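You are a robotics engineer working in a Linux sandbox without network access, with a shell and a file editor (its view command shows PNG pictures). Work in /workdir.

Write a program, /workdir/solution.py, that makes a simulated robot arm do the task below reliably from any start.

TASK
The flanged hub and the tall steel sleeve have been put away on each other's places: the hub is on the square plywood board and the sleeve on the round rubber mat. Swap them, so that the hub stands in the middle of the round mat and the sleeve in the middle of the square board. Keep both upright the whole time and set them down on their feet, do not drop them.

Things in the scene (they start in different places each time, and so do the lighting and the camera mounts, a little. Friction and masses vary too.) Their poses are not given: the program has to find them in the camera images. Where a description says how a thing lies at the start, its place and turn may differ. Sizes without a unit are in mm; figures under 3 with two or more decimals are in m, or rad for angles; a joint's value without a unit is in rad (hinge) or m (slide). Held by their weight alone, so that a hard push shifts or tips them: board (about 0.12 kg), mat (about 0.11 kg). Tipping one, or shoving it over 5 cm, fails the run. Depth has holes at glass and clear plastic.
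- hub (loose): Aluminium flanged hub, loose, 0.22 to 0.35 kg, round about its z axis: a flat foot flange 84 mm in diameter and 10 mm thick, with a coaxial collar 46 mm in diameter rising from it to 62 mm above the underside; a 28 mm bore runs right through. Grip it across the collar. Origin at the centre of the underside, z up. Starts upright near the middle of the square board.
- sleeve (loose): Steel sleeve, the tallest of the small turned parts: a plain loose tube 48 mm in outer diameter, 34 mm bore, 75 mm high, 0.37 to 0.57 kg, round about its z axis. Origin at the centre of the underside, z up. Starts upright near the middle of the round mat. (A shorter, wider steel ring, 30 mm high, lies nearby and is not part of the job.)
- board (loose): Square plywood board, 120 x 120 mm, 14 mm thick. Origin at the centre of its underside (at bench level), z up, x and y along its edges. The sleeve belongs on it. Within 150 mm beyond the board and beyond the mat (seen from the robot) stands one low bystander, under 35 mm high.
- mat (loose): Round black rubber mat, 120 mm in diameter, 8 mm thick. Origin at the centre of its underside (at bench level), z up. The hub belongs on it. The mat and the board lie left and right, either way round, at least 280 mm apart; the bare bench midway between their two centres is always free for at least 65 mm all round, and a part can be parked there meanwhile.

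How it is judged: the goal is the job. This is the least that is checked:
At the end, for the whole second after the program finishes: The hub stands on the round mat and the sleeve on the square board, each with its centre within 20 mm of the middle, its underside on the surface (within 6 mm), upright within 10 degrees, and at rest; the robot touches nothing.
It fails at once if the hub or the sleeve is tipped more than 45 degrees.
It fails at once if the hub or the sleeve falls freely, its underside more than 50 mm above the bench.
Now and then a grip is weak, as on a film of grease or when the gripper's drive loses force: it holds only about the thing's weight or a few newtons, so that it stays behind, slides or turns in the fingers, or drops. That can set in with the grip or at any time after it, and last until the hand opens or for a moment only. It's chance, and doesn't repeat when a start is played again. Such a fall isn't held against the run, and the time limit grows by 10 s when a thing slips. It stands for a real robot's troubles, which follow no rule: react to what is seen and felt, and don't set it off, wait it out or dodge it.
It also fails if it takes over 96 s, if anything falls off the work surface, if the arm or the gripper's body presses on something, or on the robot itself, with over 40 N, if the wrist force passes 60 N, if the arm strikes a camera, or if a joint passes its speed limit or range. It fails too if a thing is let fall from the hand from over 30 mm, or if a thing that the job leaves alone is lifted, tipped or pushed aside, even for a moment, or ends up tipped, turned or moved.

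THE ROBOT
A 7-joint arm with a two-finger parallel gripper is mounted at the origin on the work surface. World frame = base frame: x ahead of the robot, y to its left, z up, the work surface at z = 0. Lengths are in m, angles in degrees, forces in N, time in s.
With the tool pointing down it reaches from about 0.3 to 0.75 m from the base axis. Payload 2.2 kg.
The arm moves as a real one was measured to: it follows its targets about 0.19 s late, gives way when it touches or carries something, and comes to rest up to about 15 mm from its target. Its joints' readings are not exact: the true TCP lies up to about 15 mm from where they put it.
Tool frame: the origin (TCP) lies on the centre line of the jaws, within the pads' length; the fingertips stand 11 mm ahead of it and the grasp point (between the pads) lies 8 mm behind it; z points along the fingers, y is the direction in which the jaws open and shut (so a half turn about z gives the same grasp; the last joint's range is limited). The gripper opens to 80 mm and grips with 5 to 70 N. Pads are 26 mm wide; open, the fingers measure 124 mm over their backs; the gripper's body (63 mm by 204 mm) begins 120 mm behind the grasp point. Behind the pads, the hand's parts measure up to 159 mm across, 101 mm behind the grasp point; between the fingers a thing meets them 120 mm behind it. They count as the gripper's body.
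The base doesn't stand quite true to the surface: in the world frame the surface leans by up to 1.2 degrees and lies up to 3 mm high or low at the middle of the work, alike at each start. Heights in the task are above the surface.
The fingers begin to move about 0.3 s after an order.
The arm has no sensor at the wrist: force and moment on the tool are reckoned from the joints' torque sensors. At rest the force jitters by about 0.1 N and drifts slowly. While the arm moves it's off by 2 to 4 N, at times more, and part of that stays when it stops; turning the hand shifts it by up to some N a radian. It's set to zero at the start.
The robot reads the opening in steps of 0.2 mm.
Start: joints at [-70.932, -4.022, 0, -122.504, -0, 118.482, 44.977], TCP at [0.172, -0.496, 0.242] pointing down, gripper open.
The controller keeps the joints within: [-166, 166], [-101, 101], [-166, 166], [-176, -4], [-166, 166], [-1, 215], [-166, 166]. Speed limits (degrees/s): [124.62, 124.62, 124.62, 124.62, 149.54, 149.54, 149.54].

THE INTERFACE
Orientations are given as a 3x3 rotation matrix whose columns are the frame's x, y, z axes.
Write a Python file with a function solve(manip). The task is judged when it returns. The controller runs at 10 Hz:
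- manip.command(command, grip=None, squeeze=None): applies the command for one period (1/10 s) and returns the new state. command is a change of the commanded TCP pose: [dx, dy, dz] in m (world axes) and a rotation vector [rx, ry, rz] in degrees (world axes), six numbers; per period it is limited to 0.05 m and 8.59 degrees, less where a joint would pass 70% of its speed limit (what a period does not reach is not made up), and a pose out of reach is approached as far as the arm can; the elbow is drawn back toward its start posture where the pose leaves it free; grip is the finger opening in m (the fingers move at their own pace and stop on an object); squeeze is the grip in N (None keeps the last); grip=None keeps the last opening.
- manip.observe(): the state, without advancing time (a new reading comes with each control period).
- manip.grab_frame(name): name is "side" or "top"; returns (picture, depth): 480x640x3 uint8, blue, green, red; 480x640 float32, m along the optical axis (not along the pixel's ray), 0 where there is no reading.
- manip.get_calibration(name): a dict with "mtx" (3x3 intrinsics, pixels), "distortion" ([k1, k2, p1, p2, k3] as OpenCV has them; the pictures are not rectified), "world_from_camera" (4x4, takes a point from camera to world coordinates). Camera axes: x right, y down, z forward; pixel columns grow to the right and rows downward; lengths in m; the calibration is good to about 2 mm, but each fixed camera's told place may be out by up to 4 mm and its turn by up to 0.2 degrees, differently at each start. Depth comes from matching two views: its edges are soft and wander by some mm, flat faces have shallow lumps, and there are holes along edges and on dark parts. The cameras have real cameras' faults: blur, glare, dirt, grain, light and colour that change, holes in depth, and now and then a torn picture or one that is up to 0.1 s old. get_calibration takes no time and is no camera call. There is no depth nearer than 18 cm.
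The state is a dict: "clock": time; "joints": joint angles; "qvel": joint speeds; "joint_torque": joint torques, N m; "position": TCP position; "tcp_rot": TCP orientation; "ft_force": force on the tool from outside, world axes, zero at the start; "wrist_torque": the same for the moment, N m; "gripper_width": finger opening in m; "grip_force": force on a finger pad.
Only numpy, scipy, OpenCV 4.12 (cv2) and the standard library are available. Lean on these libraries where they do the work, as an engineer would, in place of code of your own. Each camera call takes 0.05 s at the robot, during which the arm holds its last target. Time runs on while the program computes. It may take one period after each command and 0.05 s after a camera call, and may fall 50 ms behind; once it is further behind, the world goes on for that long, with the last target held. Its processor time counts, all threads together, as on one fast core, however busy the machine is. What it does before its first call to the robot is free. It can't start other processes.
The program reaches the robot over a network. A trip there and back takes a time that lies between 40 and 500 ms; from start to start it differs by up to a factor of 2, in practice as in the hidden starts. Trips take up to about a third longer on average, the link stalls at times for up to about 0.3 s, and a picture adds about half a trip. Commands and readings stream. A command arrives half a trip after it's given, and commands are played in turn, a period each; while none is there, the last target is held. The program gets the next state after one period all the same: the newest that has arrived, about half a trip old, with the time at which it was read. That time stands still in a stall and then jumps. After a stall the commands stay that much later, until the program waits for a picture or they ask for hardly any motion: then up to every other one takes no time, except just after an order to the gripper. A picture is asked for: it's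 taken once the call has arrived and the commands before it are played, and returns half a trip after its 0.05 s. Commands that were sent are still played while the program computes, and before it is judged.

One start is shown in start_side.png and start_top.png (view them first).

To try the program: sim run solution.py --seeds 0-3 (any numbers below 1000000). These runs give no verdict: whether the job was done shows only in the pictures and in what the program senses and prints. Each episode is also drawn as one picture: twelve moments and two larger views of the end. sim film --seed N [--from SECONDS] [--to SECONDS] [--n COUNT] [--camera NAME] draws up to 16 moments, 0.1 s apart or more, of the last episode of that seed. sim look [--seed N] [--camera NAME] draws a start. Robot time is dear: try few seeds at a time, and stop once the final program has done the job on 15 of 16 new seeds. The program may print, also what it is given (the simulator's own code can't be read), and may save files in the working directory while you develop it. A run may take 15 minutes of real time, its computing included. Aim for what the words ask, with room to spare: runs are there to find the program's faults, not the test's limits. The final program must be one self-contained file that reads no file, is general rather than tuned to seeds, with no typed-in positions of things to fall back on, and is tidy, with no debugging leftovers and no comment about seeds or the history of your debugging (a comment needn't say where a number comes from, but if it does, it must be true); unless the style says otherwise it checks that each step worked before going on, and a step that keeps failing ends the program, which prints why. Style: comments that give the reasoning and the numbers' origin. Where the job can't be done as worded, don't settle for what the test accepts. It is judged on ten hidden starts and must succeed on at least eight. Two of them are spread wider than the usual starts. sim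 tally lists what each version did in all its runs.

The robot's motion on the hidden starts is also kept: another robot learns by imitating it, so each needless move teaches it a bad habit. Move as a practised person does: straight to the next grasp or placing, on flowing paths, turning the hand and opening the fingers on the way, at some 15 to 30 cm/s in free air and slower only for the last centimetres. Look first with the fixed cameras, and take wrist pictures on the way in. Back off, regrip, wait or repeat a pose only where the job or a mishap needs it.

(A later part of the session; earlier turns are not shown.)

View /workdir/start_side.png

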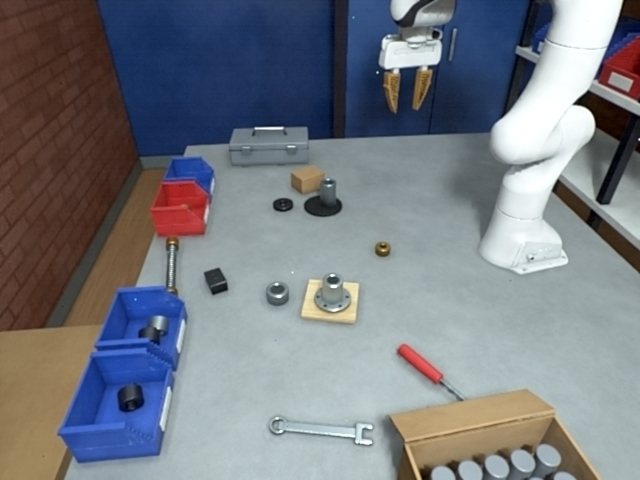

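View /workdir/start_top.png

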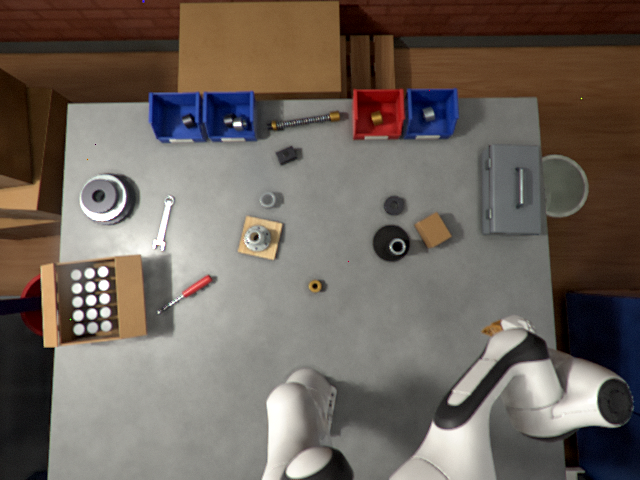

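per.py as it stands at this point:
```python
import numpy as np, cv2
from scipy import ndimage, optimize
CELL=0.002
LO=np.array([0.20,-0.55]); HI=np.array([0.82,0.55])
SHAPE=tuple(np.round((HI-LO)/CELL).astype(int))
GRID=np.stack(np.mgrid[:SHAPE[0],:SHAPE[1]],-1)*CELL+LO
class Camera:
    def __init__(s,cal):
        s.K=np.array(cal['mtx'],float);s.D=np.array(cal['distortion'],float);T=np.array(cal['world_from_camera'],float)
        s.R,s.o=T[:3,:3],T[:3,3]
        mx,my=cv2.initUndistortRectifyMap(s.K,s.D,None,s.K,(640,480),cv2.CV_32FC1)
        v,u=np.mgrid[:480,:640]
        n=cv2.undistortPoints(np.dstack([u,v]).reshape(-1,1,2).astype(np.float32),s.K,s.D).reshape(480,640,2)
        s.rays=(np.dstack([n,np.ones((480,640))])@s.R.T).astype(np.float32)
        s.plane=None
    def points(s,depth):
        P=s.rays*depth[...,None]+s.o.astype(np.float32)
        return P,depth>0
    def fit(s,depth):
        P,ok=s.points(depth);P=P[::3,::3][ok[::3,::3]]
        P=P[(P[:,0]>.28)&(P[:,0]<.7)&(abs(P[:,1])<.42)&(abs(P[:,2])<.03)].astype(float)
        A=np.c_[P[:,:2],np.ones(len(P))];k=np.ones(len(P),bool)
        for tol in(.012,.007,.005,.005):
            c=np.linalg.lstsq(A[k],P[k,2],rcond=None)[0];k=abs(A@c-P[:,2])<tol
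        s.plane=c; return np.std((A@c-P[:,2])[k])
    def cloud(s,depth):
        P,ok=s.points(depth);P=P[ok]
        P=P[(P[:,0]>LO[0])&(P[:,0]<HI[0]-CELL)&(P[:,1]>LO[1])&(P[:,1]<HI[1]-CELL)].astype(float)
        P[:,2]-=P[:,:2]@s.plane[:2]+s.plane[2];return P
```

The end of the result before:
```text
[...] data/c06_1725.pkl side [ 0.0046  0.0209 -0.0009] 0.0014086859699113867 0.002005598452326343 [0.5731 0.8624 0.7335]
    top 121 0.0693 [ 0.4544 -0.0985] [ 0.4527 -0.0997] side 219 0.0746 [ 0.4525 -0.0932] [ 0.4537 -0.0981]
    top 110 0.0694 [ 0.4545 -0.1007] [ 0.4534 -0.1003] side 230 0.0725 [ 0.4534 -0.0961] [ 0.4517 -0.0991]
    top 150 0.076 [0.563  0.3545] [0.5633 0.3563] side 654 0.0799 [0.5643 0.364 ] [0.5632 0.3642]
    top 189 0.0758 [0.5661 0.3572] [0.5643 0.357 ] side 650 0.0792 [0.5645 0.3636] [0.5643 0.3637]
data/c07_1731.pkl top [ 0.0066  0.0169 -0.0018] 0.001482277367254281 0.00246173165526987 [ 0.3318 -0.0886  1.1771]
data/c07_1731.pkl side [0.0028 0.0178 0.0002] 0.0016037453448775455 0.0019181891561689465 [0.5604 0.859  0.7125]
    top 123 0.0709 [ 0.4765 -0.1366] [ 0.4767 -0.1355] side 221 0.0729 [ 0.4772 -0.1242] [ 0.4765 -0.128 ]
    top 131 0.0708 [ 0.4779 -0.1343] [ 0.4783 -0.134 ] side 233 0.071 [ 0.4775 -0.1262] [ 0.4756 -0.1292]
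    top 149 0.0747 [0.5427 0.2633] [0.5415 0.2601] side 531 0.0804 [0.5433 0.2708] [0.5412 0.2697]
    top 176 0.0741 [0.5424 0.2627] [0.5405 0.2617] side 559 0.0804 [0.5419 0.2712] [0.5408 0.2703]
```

```bash
cd /workdir; cat > ex1.py <<'E'
import numpy as np, pickle, os
from scipy.spatial.transform import Rotation as Ro
def solve(manip):
    log=[];pics=[]
    s=manip.observe();cmd=s['position'].copy();R0=s['tcp_rot']
    cal={n:manip.get_calibration(n) for n in('top','side')}
    def pic():
        pics.append(dict(side=manip.grab_frame('side'),s=manip.observe(),top=manip.grab_frame('top')))
    pic()
    def go(p,v=.25,hold=8,g=None):
        nonlocal cmd
        p=np.array(p);a=cmd.copy();n=max(4,int(np.linalg.norm(p-a)/v*15))
        for i in range(1,n+hold+1):
            u=min(1,i/n);q=a+(p-a)*(3*u*u-2*u**3)
            s=manip.command(list(q-cmd)+[0,0,0],g);cmd=q;log.append((cmd.copy(),s))
    for p in([.5,-.3,.2],[.5,-.3,.13],[.62,-.05,.13],[.45,.05,.13],[.55,.33,.13]):
        go(p);pic()
    go([.555,.33,.13]);go([.555,.335,.13]);go([.555,.335,.125]);go([.55,.33,.13],g=.046);pic()
    pickle.dump((cal,log,pics),open('data/e_%d.pkl'%os.getpid(),'wb'))
E
sim run ex1.py --seeds 0-2; ls data pics
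cat > t2.py <<'E'
import pickle,glob,numpy as np
from scipy.spatial.transform import Rotation as Ro
np.set_printoptions(precision=1,suppress=True,linewidth=200)
for k,f in enumerate(sorted(glob.glob('data/e_*'))):
    cal,log,pics=pickle.load(open(f,'rb'))
    R0=pics[0]['s']['tcp_rot']
    print(f)
    for i,(c,s) in enumerate(log):
        if k==0 or i==len(log)-1 or (np.allclose(c,log[i-1][0]) and not np.allclose(c,log[i+1][0])):
            print('%.2f'%s['clock'],c*1e3,(s['position']-c)*1e3,Ro.from_matrix(s['tcp_rot']@R0.T).as_rotvec(degrees=True),s['ft_force'],'%.1f'%(s['gripper_width']*1e3))
E
python3 t2.py
```

```text
seed 0: ran (21.23 s)
  peaks (forces smoothed over 0.04 s; joint_speed as a share of its limit): {'wrist_N': 1.76, 'joint_speed': 0.35}
seed 1: ran (20.35 s)
  peaks (forces smoothed over 0.04 s; joint_speed as a share of its limit): {'wrist_N': 1.75, 'joint_speed': 0.38}
seed 2: ran (20.96 s)
  peaks (forces smoothed over 0.04 s; joint_speed as a share of its limit): {'wrist_N': 1.65, 'joint_speed': 0.37}
seed 0 drawn, picture: /workdir/pics/film_11_0.png
seed 1 drawn, picture: /workdir/pics/film_11_1.png
seed 2 drawn, picture: /workdir/pics/film_11_2.png
3 run
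data:
c00_866.pkl
c01_869.pkl
c02_865.pkl
c03_867.pkl
c04_1722.pkl
c05_1727.pkl
c06_1725.pkl
c07_1731.pkl
e_2614.pkl
e_2615.pkl
e_2617.pkl

pics:
film_11_0.png
film_11_1.png
film_11_2.png
data/e_2614.pkl
0.62 [ 172.8 -493.6  240.3] [-1.8 -1.1  0.2] [ 0.  0. -0.] [ 0.1 -0.3  0.1] 80.6
0.71 [ 178.  -490.5  239.7] [-7.  -4.2  0.9] [ 0.  0. -0.] [-0.1 -0.3 -0.1] 80.6
0.82 [ 186.3 -485.6  238.7] [-15.4  -9.1   1.9] [ 0.  0. -0.] [-0.  -0.2 -0.1] 80.6
0.92 [ 197.4 -479.   237.3] [-26.  -15.4   3.1] [0. 0. 0.] [-0.2 -0.4 -0.1] 80.6
1.02 [ 210.9 -471.   235.6] [-36.7 -21.7   4.1] [0.1 0.1 0.3] [ 0.4 -0.3 -0.2] 80.6
1.11 [ 226.5 -461.8  233.7] [-47.4 -28.1   4.9] [0.2 0.1 0.5] [-0.4 -0.5 -0.7] 80.6
1.22 [ 243.9 -451.5  231.6] [-54.3 -32.6   5.1] [0.4 0.3 0.6] [ 0.5 -0.  -0.6] 80.6
1.31 [ 262.7 -440.4  229.2] [-61.2 -37.    5.5] [0.6 0.4 0.7] [-1.3 -0.4  0.8] 80.6
1.40 [ 282.7 -428.5  226.8] [-67.4 -40.6   5.8] [0.8 0.6 0.8] [-0.9  1.3 -1.3] 80.6
1.51 [ 303.5 -416.2  224.2] [-69.8 -42.4   5.9] [0.9 0.8 0.8] [-0.3  0.7 -0.8] 80.6
1.62 [ 324.8 -403.7  221.6] [-71.3 -43.3   6.1] [0.8 0.9 0.9] [-0.3  0.2 -0.7] 80.6
1.72 [ 346.2 -391.   219. ] [-73.5 -44.    6.8] [0.7 1.  0.9] [-0.6  0.9 -1.7] 80.6
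1.82 [ 367.5 -378.4  216.3] [-75.3 -43.8   8. ] [0.5 1.1 1. ] [ 0.6  0.1 -1.8] 80.6
1.93 [ 388.3 -366.1  213.8] [-75.4 -41.9   9.6] [0.3 1.1 1. ] [ 0.7  0.7 -1.9] 80.6
2.02 [ 408.3 -354.3  211.3] [-75.8 -40.2  10.3] [0.1 1.  1. ] [-0.3  2.  -2.3] 80.6
2.12 [ 427.1 -343.1  209. ] [-75.1 -37.    9.4] [0. 1. 1.] [-1.8  1.  -3.3] 80.6
2.23 [ 444.5 -332.8  206.8] [-72.8 -33.1   8.2] [0.  0.9 0.9] [-2.5  1.2 -1.9] 80.6
2.33 [ 460.1 -323.6  204.9] [-69.  -29.3   7.4] [0.1 0.8 0.9] [-1.6  0.9 -1.2] 80.6
2.41 [ 473.6 -315.6  203.3] [-67.1 -27.5   7.2] [0.2 0.6 0.8] [-1.8  0.6 -2.5] 80.6
2.52 [ 484.7 -309.1  201.9] [-57.5 -21.2   6.2] [0.5 0.4 0.7] [-0.6 -0.2 -1.2] 80.6
2.62 [ 493.  -304.2  200.9] [-50.6 -17.1   5.4] [0.7 0.3 0.6] [ 0.4  0.7 -0.9] 80.6
2.73 [ 498.2 -301.1  200.2] [-39.9 -11.1   4. ] [0.7 0.2 0.6] [-0.6  0.1 -2. ] 80.6
2.83 [ 500. -300.  200.] [-29.2  -5.3   2.3] [0.7 0.2 0.6] [-0.8 -0.1 -0.6] 80.6
2.92 [ 500. -300.  200.] [-19.    0.1   0.7] [0.7 0.2 0.6] [ 0.3  0.2 -1.3] 80.6
3.02 [ 500. -300.  200.] [-11.8   3.8  -0.6] [0.7 0.1 0.6] [ 0.2  0.7 -1.3] 80.6
3.12 [ 500. -300.  200.] [-6.9  6.3 -1.5] [0.8 0.1 0.6] [ 1.6  1.  -1.8] 80.6
3.22 [ 500. -300.  200.] [-4.8  6.9 -1.9] [0.8 0.  0.6] [ 1.2  0.3 -1.5] 80.6
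3.33 [ 500. -300.  200.] [-4.7  5.9 -1.9] [0.8 0.  0.6] [ 0.8  0.2 -1.3] 80.6
3.42 [ 500. -300.  200.] [-5.   4.9 -1.8] [0.7 0.  0.5] [ 0.4  0.2 -1.3] 80.6
3.52 [ 500. -300.  200.] [-5.2  4.3 -1.8] [0.6 0.1 0.4] [ 0.1  0.6 -1.1] 80.6
3.62 [ 500. -300.  200.] [-5.2  4.1 -1.8] [0.6 0.1 0.4] [-0.2  0.6 -1.2] 80.6
4.31 [ 500.  -300.   189.1] [-5.3  3.8  8.9] [0.4 0.2 0.4] [-0.   0.7 -1.5] 80.6
4.41 [ 500. -300.  165.] [-5.3  3.8 33. ] [0.4 0.2 0.4] [-0.1  0.8 -1.3] 80.6
4.50 [ 500.  -300.   140.9] [-5.4  3.8 56.8] [0.5 0.2 0.4] [-0.1  0.6 -0.6] 80.6
4.61 [ 500. -300.  130.] [-4.9  3.6 63.4] [0.5 0.3 0.4] [-1.1  0.8  1. ] 80.6
4.71 [ 500. -300.  130.] [-3.   3.  49.6] [0.6 0.  0.4] [-0.7  0.7  2. ] 80.6
4.81 [ 500. -300.  130.] [-2.6  3.3 27.4] [0.8 0.  0.4] [-1.5  0.3 -1. ] 80.6
4.90 [ 500. -300.  130.] [-3.4  4.   8.1] [1.1 0.3 0.5] [-1.2  0.6 -2.8] 80.6
5.01 [ 500. -300.  130.] [-3.8  4.5 -4.2] [1.4 0.6 0.4] [-1.7  0.5 -3.3] 80.6
5.09 [ 500. -300.  130.] [-3.7  4.3 -6.3] [1.4 0.7 0.4] [-1.4  0.4 -1.9] 80.6
5.20 [ 500. -300.  130.] [-3.3  4.  -5.8] [1.3 0.6 0.5] [-1.9  0.  -1.1] 80.6
5.29 [ 500. -300.  130.] [-3.1  4.  -5.7] [1.2 0.6 0.5] [-1.8  0.  -0.8] 80.6
5.40 [ 500. -300.  130.] [-3.1  3.9 -5.7] [1.2 0.7 0.5] [-1.7  0.3 -1.2] 80.6
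6.06 [ 501.3 -297.2  130. ] [-4.8  0.4 -5.9] [1.  0.8 0.5] [-1.5  0.  -1.1] 80.6
6.15 [ 505.2 -289.3  130. ] [-8.6 -7.6 -5.9] [1.  0.8 0.5] [-1.4 -0.  -1.3] 80.6
6.26 [ 511.1 -276.9  130. ] [-14.5 -19.8  -5.9] [1.  0.8 0.5] [-1.6 -0.1 -1.4] 80.6
6.35 [ 518.8 -260.9  130. ] [-21.4 -34.5  -5.9] [1.  0.8 0.6] [-1.6 -0.2 -1.1] 80.6
6.45 [ 527.8 -242.   130. ] [-27.9 -49.2  -5.9] [1.  0.8 0.6] [-1.7 -0.4 -0.8] 80.6
6.56 [ 538.  -220.9  130. ] [-32.9 -61.3  -5.8] [0.9 0.8 0.6] [-2.2 -0.9 -1.1] 80.6
6.66 [ 548.8 -198.3  130. ] [-36.7 -70.9  -5.7] [0.9 0.8 0.5] [-1.2  0.7 -0.4] 80.6
6.76 [ 560. -175.  130.] [-39.1 -76.9  -5.6] [0.9 0.8 0.5] [-2.4  0.8 -1.1] 80.6
6.86 [ 571.2 -151.7  130. ] [-40.5 -79.1  -5.5] [0.9 0.8 0.5] [-1.8  1.1 -1.6] 80.6
6.94 [ 582.  -129.1  130. ] [-43.2 -82.1  -5.3] [1.  0.8 0.5] [-1.6  0.6 -0.3] 80.6
7.05 [ 592.2 -108.   130. ] [-42.7 -76.9  -4.4] [1.  0.7 0.5] [-1.7 -0.5 -1.4] 80.6
7.15 [601.2 -89.1 130. ] [-42.  -71.9  -2.4] [0.8 0.5 0.5] [-1.8  0.6  0.3] 80.6
7.25 [608.9 -73.1 130. ] [-39.7 -64.9  -0.3] [0.7 0.3 0.6] [ 0.   0.6 -2.5] 80.6
7.34 [614.8 -60.7 130. ] [-36.2 -57.2   0.8] [0.6 0.  0.6] [-0.7 -0.7 -1.4] 80.6
7.45 [618.7 -52.8 130. ] [-29.2 -43.5   0.9] [ 0.5 -0.3  0.6] [ 0.3 -1.2 -2.2] 80.6
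7.55 [620. -50. 130.] [-21.5 -29.    0.3] [ 0.5 -0.5  0.6] [ 0.7  1.8 -0.8] 80.6
7.65 [620. -50. 130.] [-14.  -14.8  -0.7] [ 0.5 -0.6  0.6] [ 1.1  1.6 -1.3] 80.6
7.74 [620. -50. 130.] [-8.9 -5.  -1.4] [ 0.6 -0.6  0.6] [ 0.9  2.6 -1.9] 80.6
7.85 [620. -50. 130.] [-5.1  2.1 -1.9] [ 0.7 -0.6  0.6] [ 1.1  2.  -1.2] 80.6
7.96 [620. -50. 130.] [-3.4  4.1 -2.2] [ 0.7 -0.6  0.6] [ 0.8  1.6 -1.2] 80.6
8.06 [620. -50. 130.] [-3.1  3.  -2.2] [ 0.6 -0.6  0.5] [ 1.2  1.6 -1.1] 80.6
8.16 [620. -50. 130.] [-3.1  1.2 -2.2] [ 0.6 -0.6  0.4] [ 1.1  1.6 -1. ] 80.6
8.26 [620. -50. 130.] [-3.1  0.2 -2.2] [ 0.4 -0.6  0.4] [ 0.9  1.4 -0.7] 80.6
8.36 [620. -50. 130.] [-3.  -0.1 -2.3] [ 0.3 -0.6  0.4] [ 0.5  1.2 -0.4] 80.6
9.02 [616.  -47.7 130. ] [ 1.1 -3.1 -2.5] [-0.  -0.5  0.4] [ 0.3  1.3 -0.3] 80.6
9.12 [605.2 -41.3 130. ] [11.9 -9.6 -2.5] [-0.  -0.5  0.4] [ 0.1  1.3 -0.2] 80.6
9.22 [589.  -31.7 130. ] [ 28.1 -19.   -2.5] [-0.  -0.5  0.4] [ 0.   0.8 -0.3] 80.6
9.32 [568.9 -19.9 130. ] [ 47.9 -29.9  -2.8] [-0.  -0.5  0.5] [0.6 0.7 0.4] 80.6
9.43 [546.6  -6.8 130. ] [ 65.6 -38.7  -5.3] [-0.  -0.   0.7] [ 0.5 -0.3 -0.8] 80.6
9.53 [523.4   6.8 130. ] [ 76.6 -44.8  -8.2] [-0.1  0.8  0.9] [ 1.5 -0.7 -1.9] 80.6
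9.62 [501.1  19.9 130. ] [ 83.7 -48.1  -9.4] [-0.3  1.3  1. ] [ 0.3 -1.  -1.1] 80.6
9.71 [481.   31.7 130. ] [ 86.6 -48.5  -9. ] [-0.4  1.6  1.1] [-1.  -1.4 -1.5] 80.6
9.81 [464.8  41.3 130. ] [ 83.7 -46.4  -7.6] [-0.4  1.7  1.1] [ 0.3 -1.5  0.2] 80.6
9.92 [454.   47.7 130. ] [ 71.6 -39.5  -6.5] [-0.5  1.8  1.1] [-0.2 -0.8  1.8] 80.6
10.01 [450.  50. 130.] [ 55.4 -30.3  -6. ] [-0.5  1.8  1.1] [-2.4 -1.1 -1. ] 80.6
10.12 [450.  50. 130.] [ 33.1 -18.   -5.4] [-0.6  1.9  1.1] [-0.4  2.  -0.3] 80.6
10.22 [450.  50. 130.] [16.3 -9.6 -4.7] [-0.7  1.9  1.1] [-1.2  0.3 -1.3] 80.6
10.31 [450.  50. 130.] [ 5.7 -5.6 -3.9] [-0.8  1.7  1.1] [-0.8 -0.2 -0.7] 80.6
10.43 [450.  50. 130.] [-0.6 -4.4 -2.8] [-0.9  1.5  1.1] [-0.6  0.4 -0.3] 80.6
10.51 [450.  50. 130.] [-1.9 -4.8 -2.4] [-1.   1.4  1.1] [-0.5  0.8 -0.6] 80.6
10.62 [450.  50. 130.] [-1.9 -4.9 -2.5] [-1.   1.4  1. ] [-0.3  0.8 -0.6] 80.6
10.72 [450.  50. 130.] [-1.8 -5.3 -2.5] [-1.   1.4  1. ] [-0.4  0.5 -0.5] 80.6
10.82 [450.  50. 130.] [-1.8 -5.4 -2.5] [-0.9  1.4  1. ] [-0.4  0.6 -0.3] 80.6
11.49 [451.   52.8 130. ] [-2.8 -7.7 -2.4] [-0.8  1.4  0.9] [-0.8  0.5 -0.8] 80.6
11.59 [453.8  60.7 130. ] [ -5.6 -15.6  -2.3] [-0.8  1.4  0.9] [-0.7  0.6 -0.7] 80.6
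11.69 [458.2  73.1 130. ] [-10.  -27.9  -2.3] [-0.8  1.4  0.9] [-0.7  0.4 -0.7] 80.6
11.78 [464.   89.2 130. ] [-15.7 -43.   -2.3] [-0.8  1.3  0.9] [-0.3  0.  -0.9] 80.6
11.88 [470.9 108.4 130. ] [-22.4 -57.7  -2.1] [-0.8  1.2  0.8] [ 0.1 -0.7 -1.3] 80.6
11.99 [478.6 130.  130. ] [-29.2 -70.2  -1.1] [-0.8  1.   0.7] [ 0.1 -0.6 -1.9] 80.6
12.08 [486.9 153.3 130. ] [-34.5 -81.4   0.4] [-0.8  0.7  0.7] [-0.6 -0.6 -1. ] 80.6
12.19 [495.6 177.7 130. ] [-36.8 -86.4   2. ] [-0.6  0.4  0.6] [-0.5 -0.4 -2.2] 80.6
12.28 [504.4 202.3 130. ] [-38.9 -91.2   2.8] [-0.4  0.1  0.6] [-2.4  0.6 -0.8] 80.6
12.38 [513.1 226.7 130. ] [-39.2 -91.4   3. ] [-0.  -0.2  0.5] [-2.7  0.   0.5] 80.6
12.47 [521.4 250.  130. ] [-39.  -91.7   2.9] [ 0.3 -0.5  0.5] [-0.   0.1 -0.4] 80.6
12.58 [529.1 271.6 130. ] [-36.9 -86.3   2.4] [ 0.5 -0.7  0.5] [ 0.7  1.2 -0.8] 80.6
12.69 [536.  290.8 130. ] [-34.6 -79.    2. ] [ 0.6 -0.7  0.5] [-0.8  0.8 -1.1] 80.6
12.78 [541.8 306.9 130. ] [-33.5 -75.4   1.9] [ 0.6 -0.6  0.5] [ 0.5  2.3 -1.1] 80.6
12.88 [546.2 319.3 130. ] [-29.4 -63.5   1.8] [ 0.7 -0.5  0.5] [-0.4  0.5 -0.2] 80.6
12.98 [549.  327.2 130. ] [-25.  -50.8   1.5] [ 0.7 -0.4  0.5] [ 0.1 -0.6 -0.5] 80.6
13.08 [550. 330. 130.] [-19.9 -35.2   0.9] [ 0.8 -0.3  0.5] [0.8 1.  0.8] 80.6
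13.18 [550. 330. 130.] [-15.2 -20.9   0.2] [ 0.9 -0.2  0.6] [-0.7  1.2 -0.2] 80.6
13.29 [550. 330. 130.] [-10.7  -7.7  -0.8] [1.  0.  0.6] [-1.2 -0.8 -1.2] 80.6
13.38 [550. 330. 130.] [-8.2 -2.4 -1.7] [1.  0.1 0.6] [-2.1  0.1 -0.6] 80.6
13.47 [550. 330. 130.] [-5.9 -0.5 -2.6] [1.  0.1 0.6] [-3.3  0.3 -0.6] 80.6
13.57 [550. 330. 130.] [-4.4 -1.2 -3. ] [0.8 0.1 0.5] [-3.   0.1 -0.6] 80.6
13.68 [550. 330. 130.] [-3.4 -2.4 -2.9] [ 0.7 -0.   0.4] [-2.7 -0.3 -0.6] 80.6
13.78 [550. 330. 130.] [-2.8 -3.  -2.8] [ 0.6 -0.1  0.4] [-2.2  0.  -0.9] 80.6
13.89 [550. 330. 130.] [-2.5 -3.2 -2.9] [ 0.4 -0.1  0.4] [-2.3  0.4 -0.7] 80.6
14.55 [550.8 330.  130. ] [-2.5 -4.1 -3.2] [ 0.1 -0.4  0.4] [-2.9  0.3 -0.4] 80.6
14.66 [552.5 330.  130. ] [-4.1 -4.1 -3.2] [ 0.1 -0.4  0.4] [-2.9  0.3 -0.6] 80.6
14.76 [554.2 330.  130. ] [-5.8 -4.2 -3.2] [ 0.  -0.4  0.4] [-2.7  0.3 -0.8] 80.6
14.84 [555. 330. 130.] [-6.1 -4.5 -3. ] [ 0.  -0.4  0.4] [-2.8  0.2 -0.7] 80.6
14.95 [555. 330. 130.] [-5.1 -5.2 -2.5] [-0.1 -0.5  0.3] [-2.5  0.2 -0.8] 80.6
15.06 [555. 330. 130.] [-3.6 -5.6 -1.9] [-0.2 -0.6  0.3] [-2.6  0.2 -0.6] 80.6
15.15 [555. 330. 130.] [-2.4 -5.9 -1.8] [-0.2 -0.6  0.2] [-3.1 -0.1 -0.4] 80.6
15.24 [555. 330. 130.] [-1.6 -6.1 -1.9] [-0.3 -0.7  0.2] [-2.6 -0.2 -0.1] 80.6
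15.36 [555. 330. 130.] [-1.2 -6.2 -2.3] [-0.4 -0.7  0.2] [-2.6 -0.5 -0.3] 80.6
15.45 [555. 330. 130.] [-1.2 -6.2 -2.4] [-0.4 -0.7  0.2] [-2.7 -0.3 -0.3] 80.6
15.55 [555. 330. 130.] [-1.2 -6.1 -2.4] [-0.5 -0.7  0.1] [-2.9 -0.7 -0.5] 80.6
15.66 [555. 330. 130.] [-1.2 -6.1 -2.4] [-0.5 -0.7  0.1] [-2.4 -0.5 -0.6] 80.6
15.76 [555.  330.8 130. ] [-1.1 -6.8 -2.4] [-0.5 -0.7  0. ] [-2.2 -0.4 -0.3] 80.6
15.85 [555.  332.5 130. ] [-1.1 -8.5 -2.5] [-0.5 -0.7 -0. ] [-2.5 -0.3 -0.4] 80.6
15.96 [555.  334.2 130. ] [ -1.1 -10.2  -2.5] [-0.5 -0.8 -0.1] [-2.5 -0.3 -0.5] 80.6
16.05 [555. 335. 130.] [ -1.2 -10.6  -2.4] [-0.5 -0.8 -0.1] [-2.6 -0.4 -0.6] 80.6
16.14 [555. 335. 130.] [-1.3 -9.7 -2.2] [-0.5 -0.8 -0.1] [-2.4 -0.3 -0.5] 80.6
16.26 [555. 335. 130.] [-1.5 -7.9 -2. ] [-0.5 -0.8 -0. ] [-2.4 -0.2 -0.1] 80.6
16.34 [555. 335. 130.] [-1.6 -6.7 -2. ] [-0.5 -0.8  0. ] [-2.7 -0.3  0. ] 80.6
16.40 [555. 335. 130.] [-1.6 -6.2 -2.1] [-0.5 -0.8  0. ] [-3.  -0.3 -0.2] 80.6
16.54 [555. 335. 130.] [-1.5 -5.8 -2.2] [-0.5 -0.8  0. ] [-2.4 -0.2 -0.3] 80.6
16.66 [555. 335. 130.] [-1.3 -6.  -2.3] [-0.5 -0.8 -0. ] [-2.5 -0.  -0.4] 80.6
16.74 [555. 335. 130.] [-1.2 -6.1 -2.3] [-0.5 -0.8 -0.1] [-2.5  0.  -0.5] 80.6
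16.86 [555. 335. 130.] [-1.2 -6.2 -2.3] [-0.5 -0.8 -0.1] [-2.4  0.1 -0.5] 80.6
16.95 [555.  335.  129.2] [-1.2 -6.2 -1.5] [-0.5 -0.8 -0.2] [-2.4 -0.1 -0.6] 80.6
17.03 [555.  335.  127.5] [-1.2 -6.1  0.2] [-0.5 -0.8 -0.2] [-2.4 -0.1 -0.5] 80.6
17.15 [555.  335.  125.8] [-1.2 -6.1  1.9] [-0.5 -0.8 -0.2] [-2.5 -0.2 -0.5] 80.6
17.25 [555. 335. 125.] [-1.3 -6.1  2.6] [-0.5 -0.7 -0.3] [-2.7  0.  -0.5] 80.6
17.36 [555. 335. 125.] [-1.4 -6.2  2. ] [-0.5 -0.7 -0.3] [-2.4 -0.4 -0.5] 80.6
17.44 [555. 335. 125.] [-1.7 -6.3  1. ] [-0.6 -0.6 -0.3] [-2.3 -1.  -0.6] 80.6
17.56 [555. 335. 125.] [-2.2 -6.6 -0.7] [-0.7 -0.5 -0.3] [-2.7 -1.5 -1.7] 80.6
17.65 [555. 335. 125.] [-2.5 -6.8 -1.7] [-0.7 -0.4 -0.4] [-2.8 -1.5 -2.4] 80.6
17.76 [555. 335. 125.] [-2.6 -6.9 -2.1] [-0.7 -0.4 -0.4] [-3.1 -0.9 -1.9] 80.6
17.85 [555. 335. 125.] [-2.6 -6.8 -2.1] [-0.7 -0.4 -0.4] [-3.1 -0.8 -2.2] 80.6
17.95 [555. 335. 125.] [-2.6 -6.8 -2.1] [-0.7 -0.4 -0.4] [-3.  -0.8 -2. ] 80.6
18.05 [555. 335. 125.] [-2.6 -6.8 -2.1] [-0.7 -0.4 -0.4] [-2.9 -0.9 -1.9] 80.6
18.15 [554.2 334.2 125.8] [-1.8 -6.  -2.9] [-0.7 -0.4 -0.4] [-2.8 -0.9 -1.9] 80.6
18.26 [552.5 332.5 127.5] [-0.1 -4.3 -4.7] [-0.7 -0.4 -0.4] [-2.9 -0.9 -1.8] 80.6
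18.35 [550.8 330.8 129.2] [ 1.7 -2.6 -6.4] [-0.7 -0.4 -0.4] [-2.9 -1.  -2. ] 80.6
18.45 [550. 330. 130.] [ 2.5 -1.8 -7.2] [-0.7 -0.4 -0.4] [-3.  -1.  -1.9] 80.6
18.53 [550. 330. 130.] [ 2.5 -2.  -7.2] [-0.7 -0.4 -0.4] [-2.8 -0.9 -1.6] 80.6
18.65 [550. 330. 130.] [ 2.8 -2.4 -7.2] [-0.7 -0.4 -0.4] [-2.9 -0.7 -2. ] 75.1
18.76 [550. 330. 130.] [ 3.1 -2.9 -7.2] [-0.7 -0.4 -0.4] [-3.2 -0.6 -2. ] 64.8
18.86 [550. 330. 130.] [ 3.3 -3.3 -7.2] [-0.7 -0.4 -0.4] [-3.  -0.6 -2. ] 54.9
18.96 [550. 330. 130.] [ 3.3 -3.3 -7.2] [-0.7 -0.4 -0.4] [-2.8 -0.9 -2. ] 47.5
19.05 [550. 330. 130.] [ 3.3 -3.3 -7.2] [-0.7 -0.4 -0.4] [-2.5 -1.  -2.1] 46.2
19.15 [550. 330. 130.] [ 3.2 -3.2 -7.3] [-0.7 -0.4 -0.4] [-2.4 -0.8 -2.2] 46.0
19.23 [550. 330. 130.] [ 3.1 -3.1 -7.3] [-0.7 -0.4 -0.4] [-2.7 -0.5 -1.9] 46.0
data/e_2615.pkl
3.52 [ 500. -300.  200.] [-5.2  4.1 -1.8] [0.6 0.1 0.4] [ 1.6 -1.6 -0.4] 80.6
5.26 [ 500. -300.  130.] [-3.1  3.8 -5.6] [1.2 0.7 0.5] [ 2.1 -0.9  0.1] 80.6
8.17 [620. -50. 130.] [-3.  -0.1 -2.3] [ 0.3 -0.6  0.4] [-0.2 -1.2 -0.6] 80.6
10.62 [450.  50. 130.] [-1.6 -5.3 -2.8] [-0.9  1.4  1. ] [ 0.7 -1.9 -1.9] 80.6
13.65 [550. 330. 130.] [-2.5 -3.2 -2.9] [ 0.4 -0.2  0.4] [-0.5 -1.4 -0. ] 80.6
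15.35 [555. 330. 130.] [-1.2 -6.  -2.4] [-0.5 -0.7  0.1] [-0.4 -0.4 -1. ] 80.6
16.57 [555. 335. 130.] [-1.2 -6.2 -2.3] [-0.5 -0.8 -0.1] [-0.1  0.   0.6] 80.6
17.76 [555. 335. 125.] [-2.6 -6.8 -2.1] [-0.7 -0.4 -0.4] [ 0.2 -0.1 -0.5] 80.6
18.97 [550. 330. 130.] [ 3.1 -3.2 -7.2] [-0.7 -0.4 -0.4] [-0.3  0.6 -0.4] 46.0
data/e_2617.pkl
3.49 [ 500. -300.  200.] [-5.2  4.1 -1.9] [0.6 0.1 0.4] [-0.7  2.1 -0.4] 80.6
5.14 [ 500. -300.  130.] [-3.1  3.8 -5.8] [1.1 0.7 0.5] [0.3 1.1 0.8] 80.6
7.98 [620. -50. 130.] [-3.  -0.2 -2.3] [ 0.3 -0.6  0.4] [0.3 0.3 1.2] 80.6
10.32 [450.  50. 130.] [-1.8 -5.4 -2.5] [-0.9  1.4  1. ] [-0.4  0.7  0.2] 80.6
13.28 [550. 330. 130.] [-2.4 -3.3 -2.9] [ 0.4 -0.2  0.4] [-0.2  1.8  1.5] 80.6
14.94 [555. 330. 130.] [-1.2 -6.  -2.4] [-0.5 -0.7  0. ] [-0.5  2.4  0.7] 80.6
16.13 [555. 335. 130.] [-1.2 -6.2 -2.3] [-0.5 -0.8 -0.1] [-1.1  1.  -0. ] 80.6
17.34 [555. 335. 125.] [-2.6 -6.8 -2.1] [-0.7 -0.4 -0.4] [-1.6  1.1  0.5] 80.6
18.54 [550. 330. 130.] [ 3.2 -3.1 -7.3] [-0.7 -0.4 -0.4] [-1.7  1.5  0.9] 46.0
```

```bash
cd /workdir; cat > t3.py <<'E'
from per import *
import pickle,glob
import matplotlib
E
cat > t3.py <<'E'
from per import *
import pickle,glob
rows=[]
for k,f in enumerate(sorted(glob.glob('data/e_*'))):
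    cal,log,pics=pickle.load(open(f,'rb'));C=Camera(cal['side'])
    a=[];b=[]
    for p in pics[2:]:
        im,de=p['side'];s=p['s'];R=s['tcp_rot'];t=s['position']
        uv=cv2.projectPoints((t-C.o)@C.R,np.zeros(3),np.zeros(3),C.K,C.D)[0].ravel().astype(int)
        a.append(cv2.resize(im[uv[1]-80:uv[1]+40,uv[0]-60:uv[0]+60],(360,360),interpolation=cv2.INTER_CUBIC))
        P,ok=C.points(de);Q=(P[ok]-t)@R;col=im[ok]
        m=(abs(Q[:,0])<.06)&(abs(Q[:,1])<.11)&(Q[:,2]>-.16)&(Q[:,2]<.035)
        v=np.full((300,360,3),60,np.uint8)
        for q,c in zip(Q[m],col[m]):
            cv2.circle(v,(int(120+q[1]*1200),int(240+q[2]*1400)),1,[int(x) for x in c],-1)
            cv2.circle(v,(int(300+q[0]*1200),int(240+q[2]*1400)),1,[int(x) for x in c],-1)
        for x in(120,300):cv2.drawMarker(v,(x,240),(0,255,0))
        b.append(v)
    rows+=[np.hstack(a),np.hstack(b)]
cv2.imwrite('o.png',np.vstack(rows))
E
python3 t3.py; python3 -c "import matplotlib"
```

View /workdir/o.png

```text
Traceback (most recent call last):
  File "<string>", line 1, in <module>
    import matplotlib
ModuleNotFoundError: No module named 'matplotlib'
```

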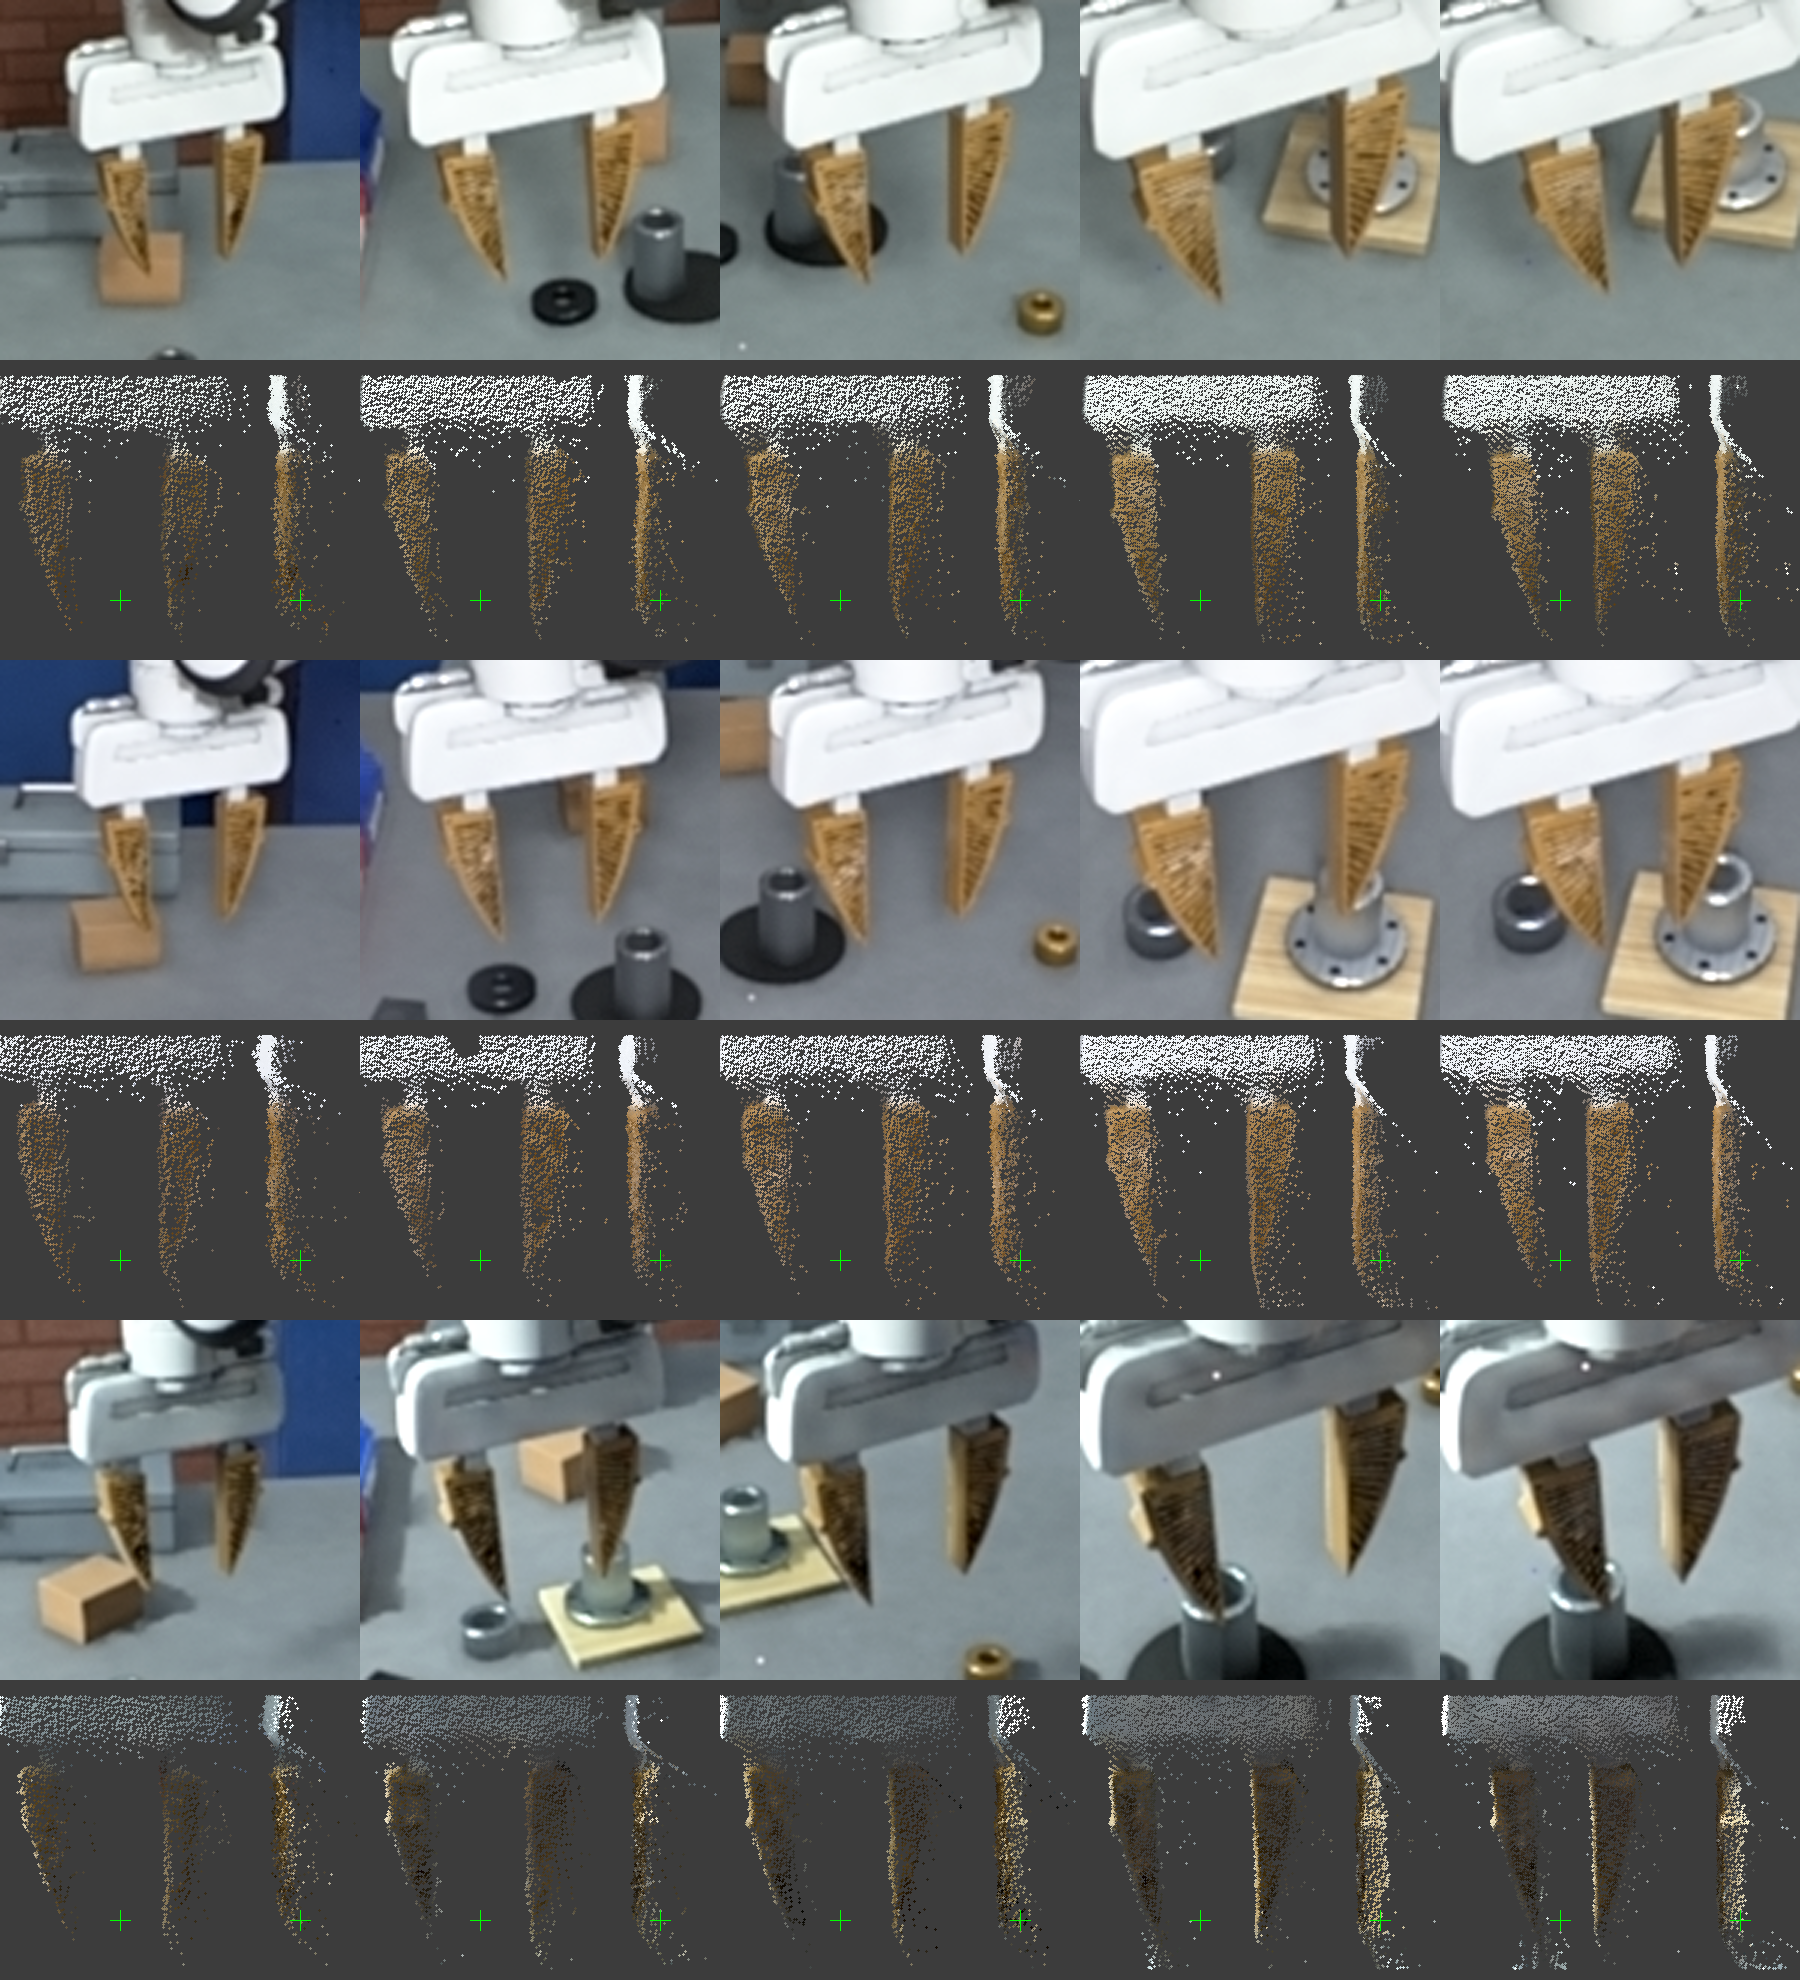

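```bash
cd /workdir; cat >> per.py <<'E'
    def project(s,P):
        q=(P-s.o)@s.R;x,y=q[...,0]/q[...,2],q[...,1]/q[...,2];r=x*x+y*y;k1,k2,p1,p2,k3=s.D
        f=1+r*(k1+r*(k2+r*k3))
        u=s.K[0,0]*(x*f+2*p1*x*y+p2*(r+2*x*x))+s.K[0,2];v=s.K[1,1]*(y*f+p1*(r+2*y*y)+2*p2*x*y)+s.K[1,2]
        return u.astype(np.float32),v.astype(np.float32),q[...,2]
E
cat > t4.py <<'E'
from per import *
import pickle,glob
rows=[]
for k,f in enumerate(sorted(glob.glob('data/e_*'))):
    cal,log,pics=pickle.load(open(f,'rb'));C=Camera(cal['side'])
    a=[];b=[]
    for p in pics[:1]+pics[2:6]:
        im,de=p['side'];s=p['s'];R=s['tcp_rot'];t=s['position']
        P,ok=C.points(de);Q=(P-t)@R
        m=ok&(abs(Q[...,0])<.04)&(abs(Q[...,1])<.09)&(Q[...,2]>-.09)&(Q[...,2]<-.03)
        x=Q[m][:,0];x0=np.percentile(x,25)
        for i in range(5):x0=np.mean(x[abs(x-x0)<.004])
        mb=ok&(abs(Q[...,0])<.06)&(abs(Q[...,1])<.07)&(Q[...,2]>-.165)&(Q[...,2]<-.145)
        print(k,t.round(2),round(x0*1e3,1),round(np.median(Q[mb][:,0])*1e3,1))
        z,y=np.mgrid[-.16:.04:.001,-.09:.09:.001];G=np.dstack([z*0+x0,y,z])@R.T+t
        u,v,d=C.project(G)
        col=cv2.remap(im,u,v,cv2.INTER_LINEAR)
        occ=cv2.remap((ok&(abs(Q[...,0]-x0)<.007)).astype(np.float32),u,v,cv2.INTER_LINEAR)
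        o=cv2.cvtColor((occ*255).astype(np.uint8),cv2.COLOR_GRAY2BGR)
        for I,L in((col,a),(o,b)):
            I=cv2.resize(I,None,fx=2,fy=2)
            for sg in(1,-1):
                pl=np.array([[40,11],[42,11],[62,-35],[75,-75],[75,-105],[40,-105]])*[sg,1]+[90,160]
                cv2.polylines(I,[pl*2],True,(0,255,0))
            L.append(I)
    rows+=[np.hstack(a),np.hstack(b)]
cv2.imwrite('o.png',np.vstack(rows))
E
python3 t4.py
```

View /workdir/o.png

```text
0 [ 0.17 -0.49  0.24] -10.3 -17.8
0 [ 0.5  -0.3   0.12] -13.8 -18.5
0 [ 0.62 -0.05  0.13] -15.1 -20.5
0 [0.45 0.04 0.13] -14.7 -18.7
0 [0.55 0.33 0.13] -15.6 -19.2
1 [ 0.17 -0.49  0.24] -14.8 -26.4
1 [ 0.5  -0.3   0.12] -21.0 -27.6
1 [ 0.62 -0.05  0.13] -21.1 -26.2
1 [0.45 0.05 0.13] -20.0 -25.5
1 [0.55 0.33 0.13] -19.1 -23.9
2 [ 0.17 -0.49  0.24] -15.3 -20.7
2 [ 0.5  -0.3   0.12] -15.2 -23.6
2 [ 0.62 -0.05  0.13] -17.2 -23.0
2 [0.45 0.04 0.13] -15.7 -21.4
2 [0.55 0.33 0.13] -16.3 -20.9
```

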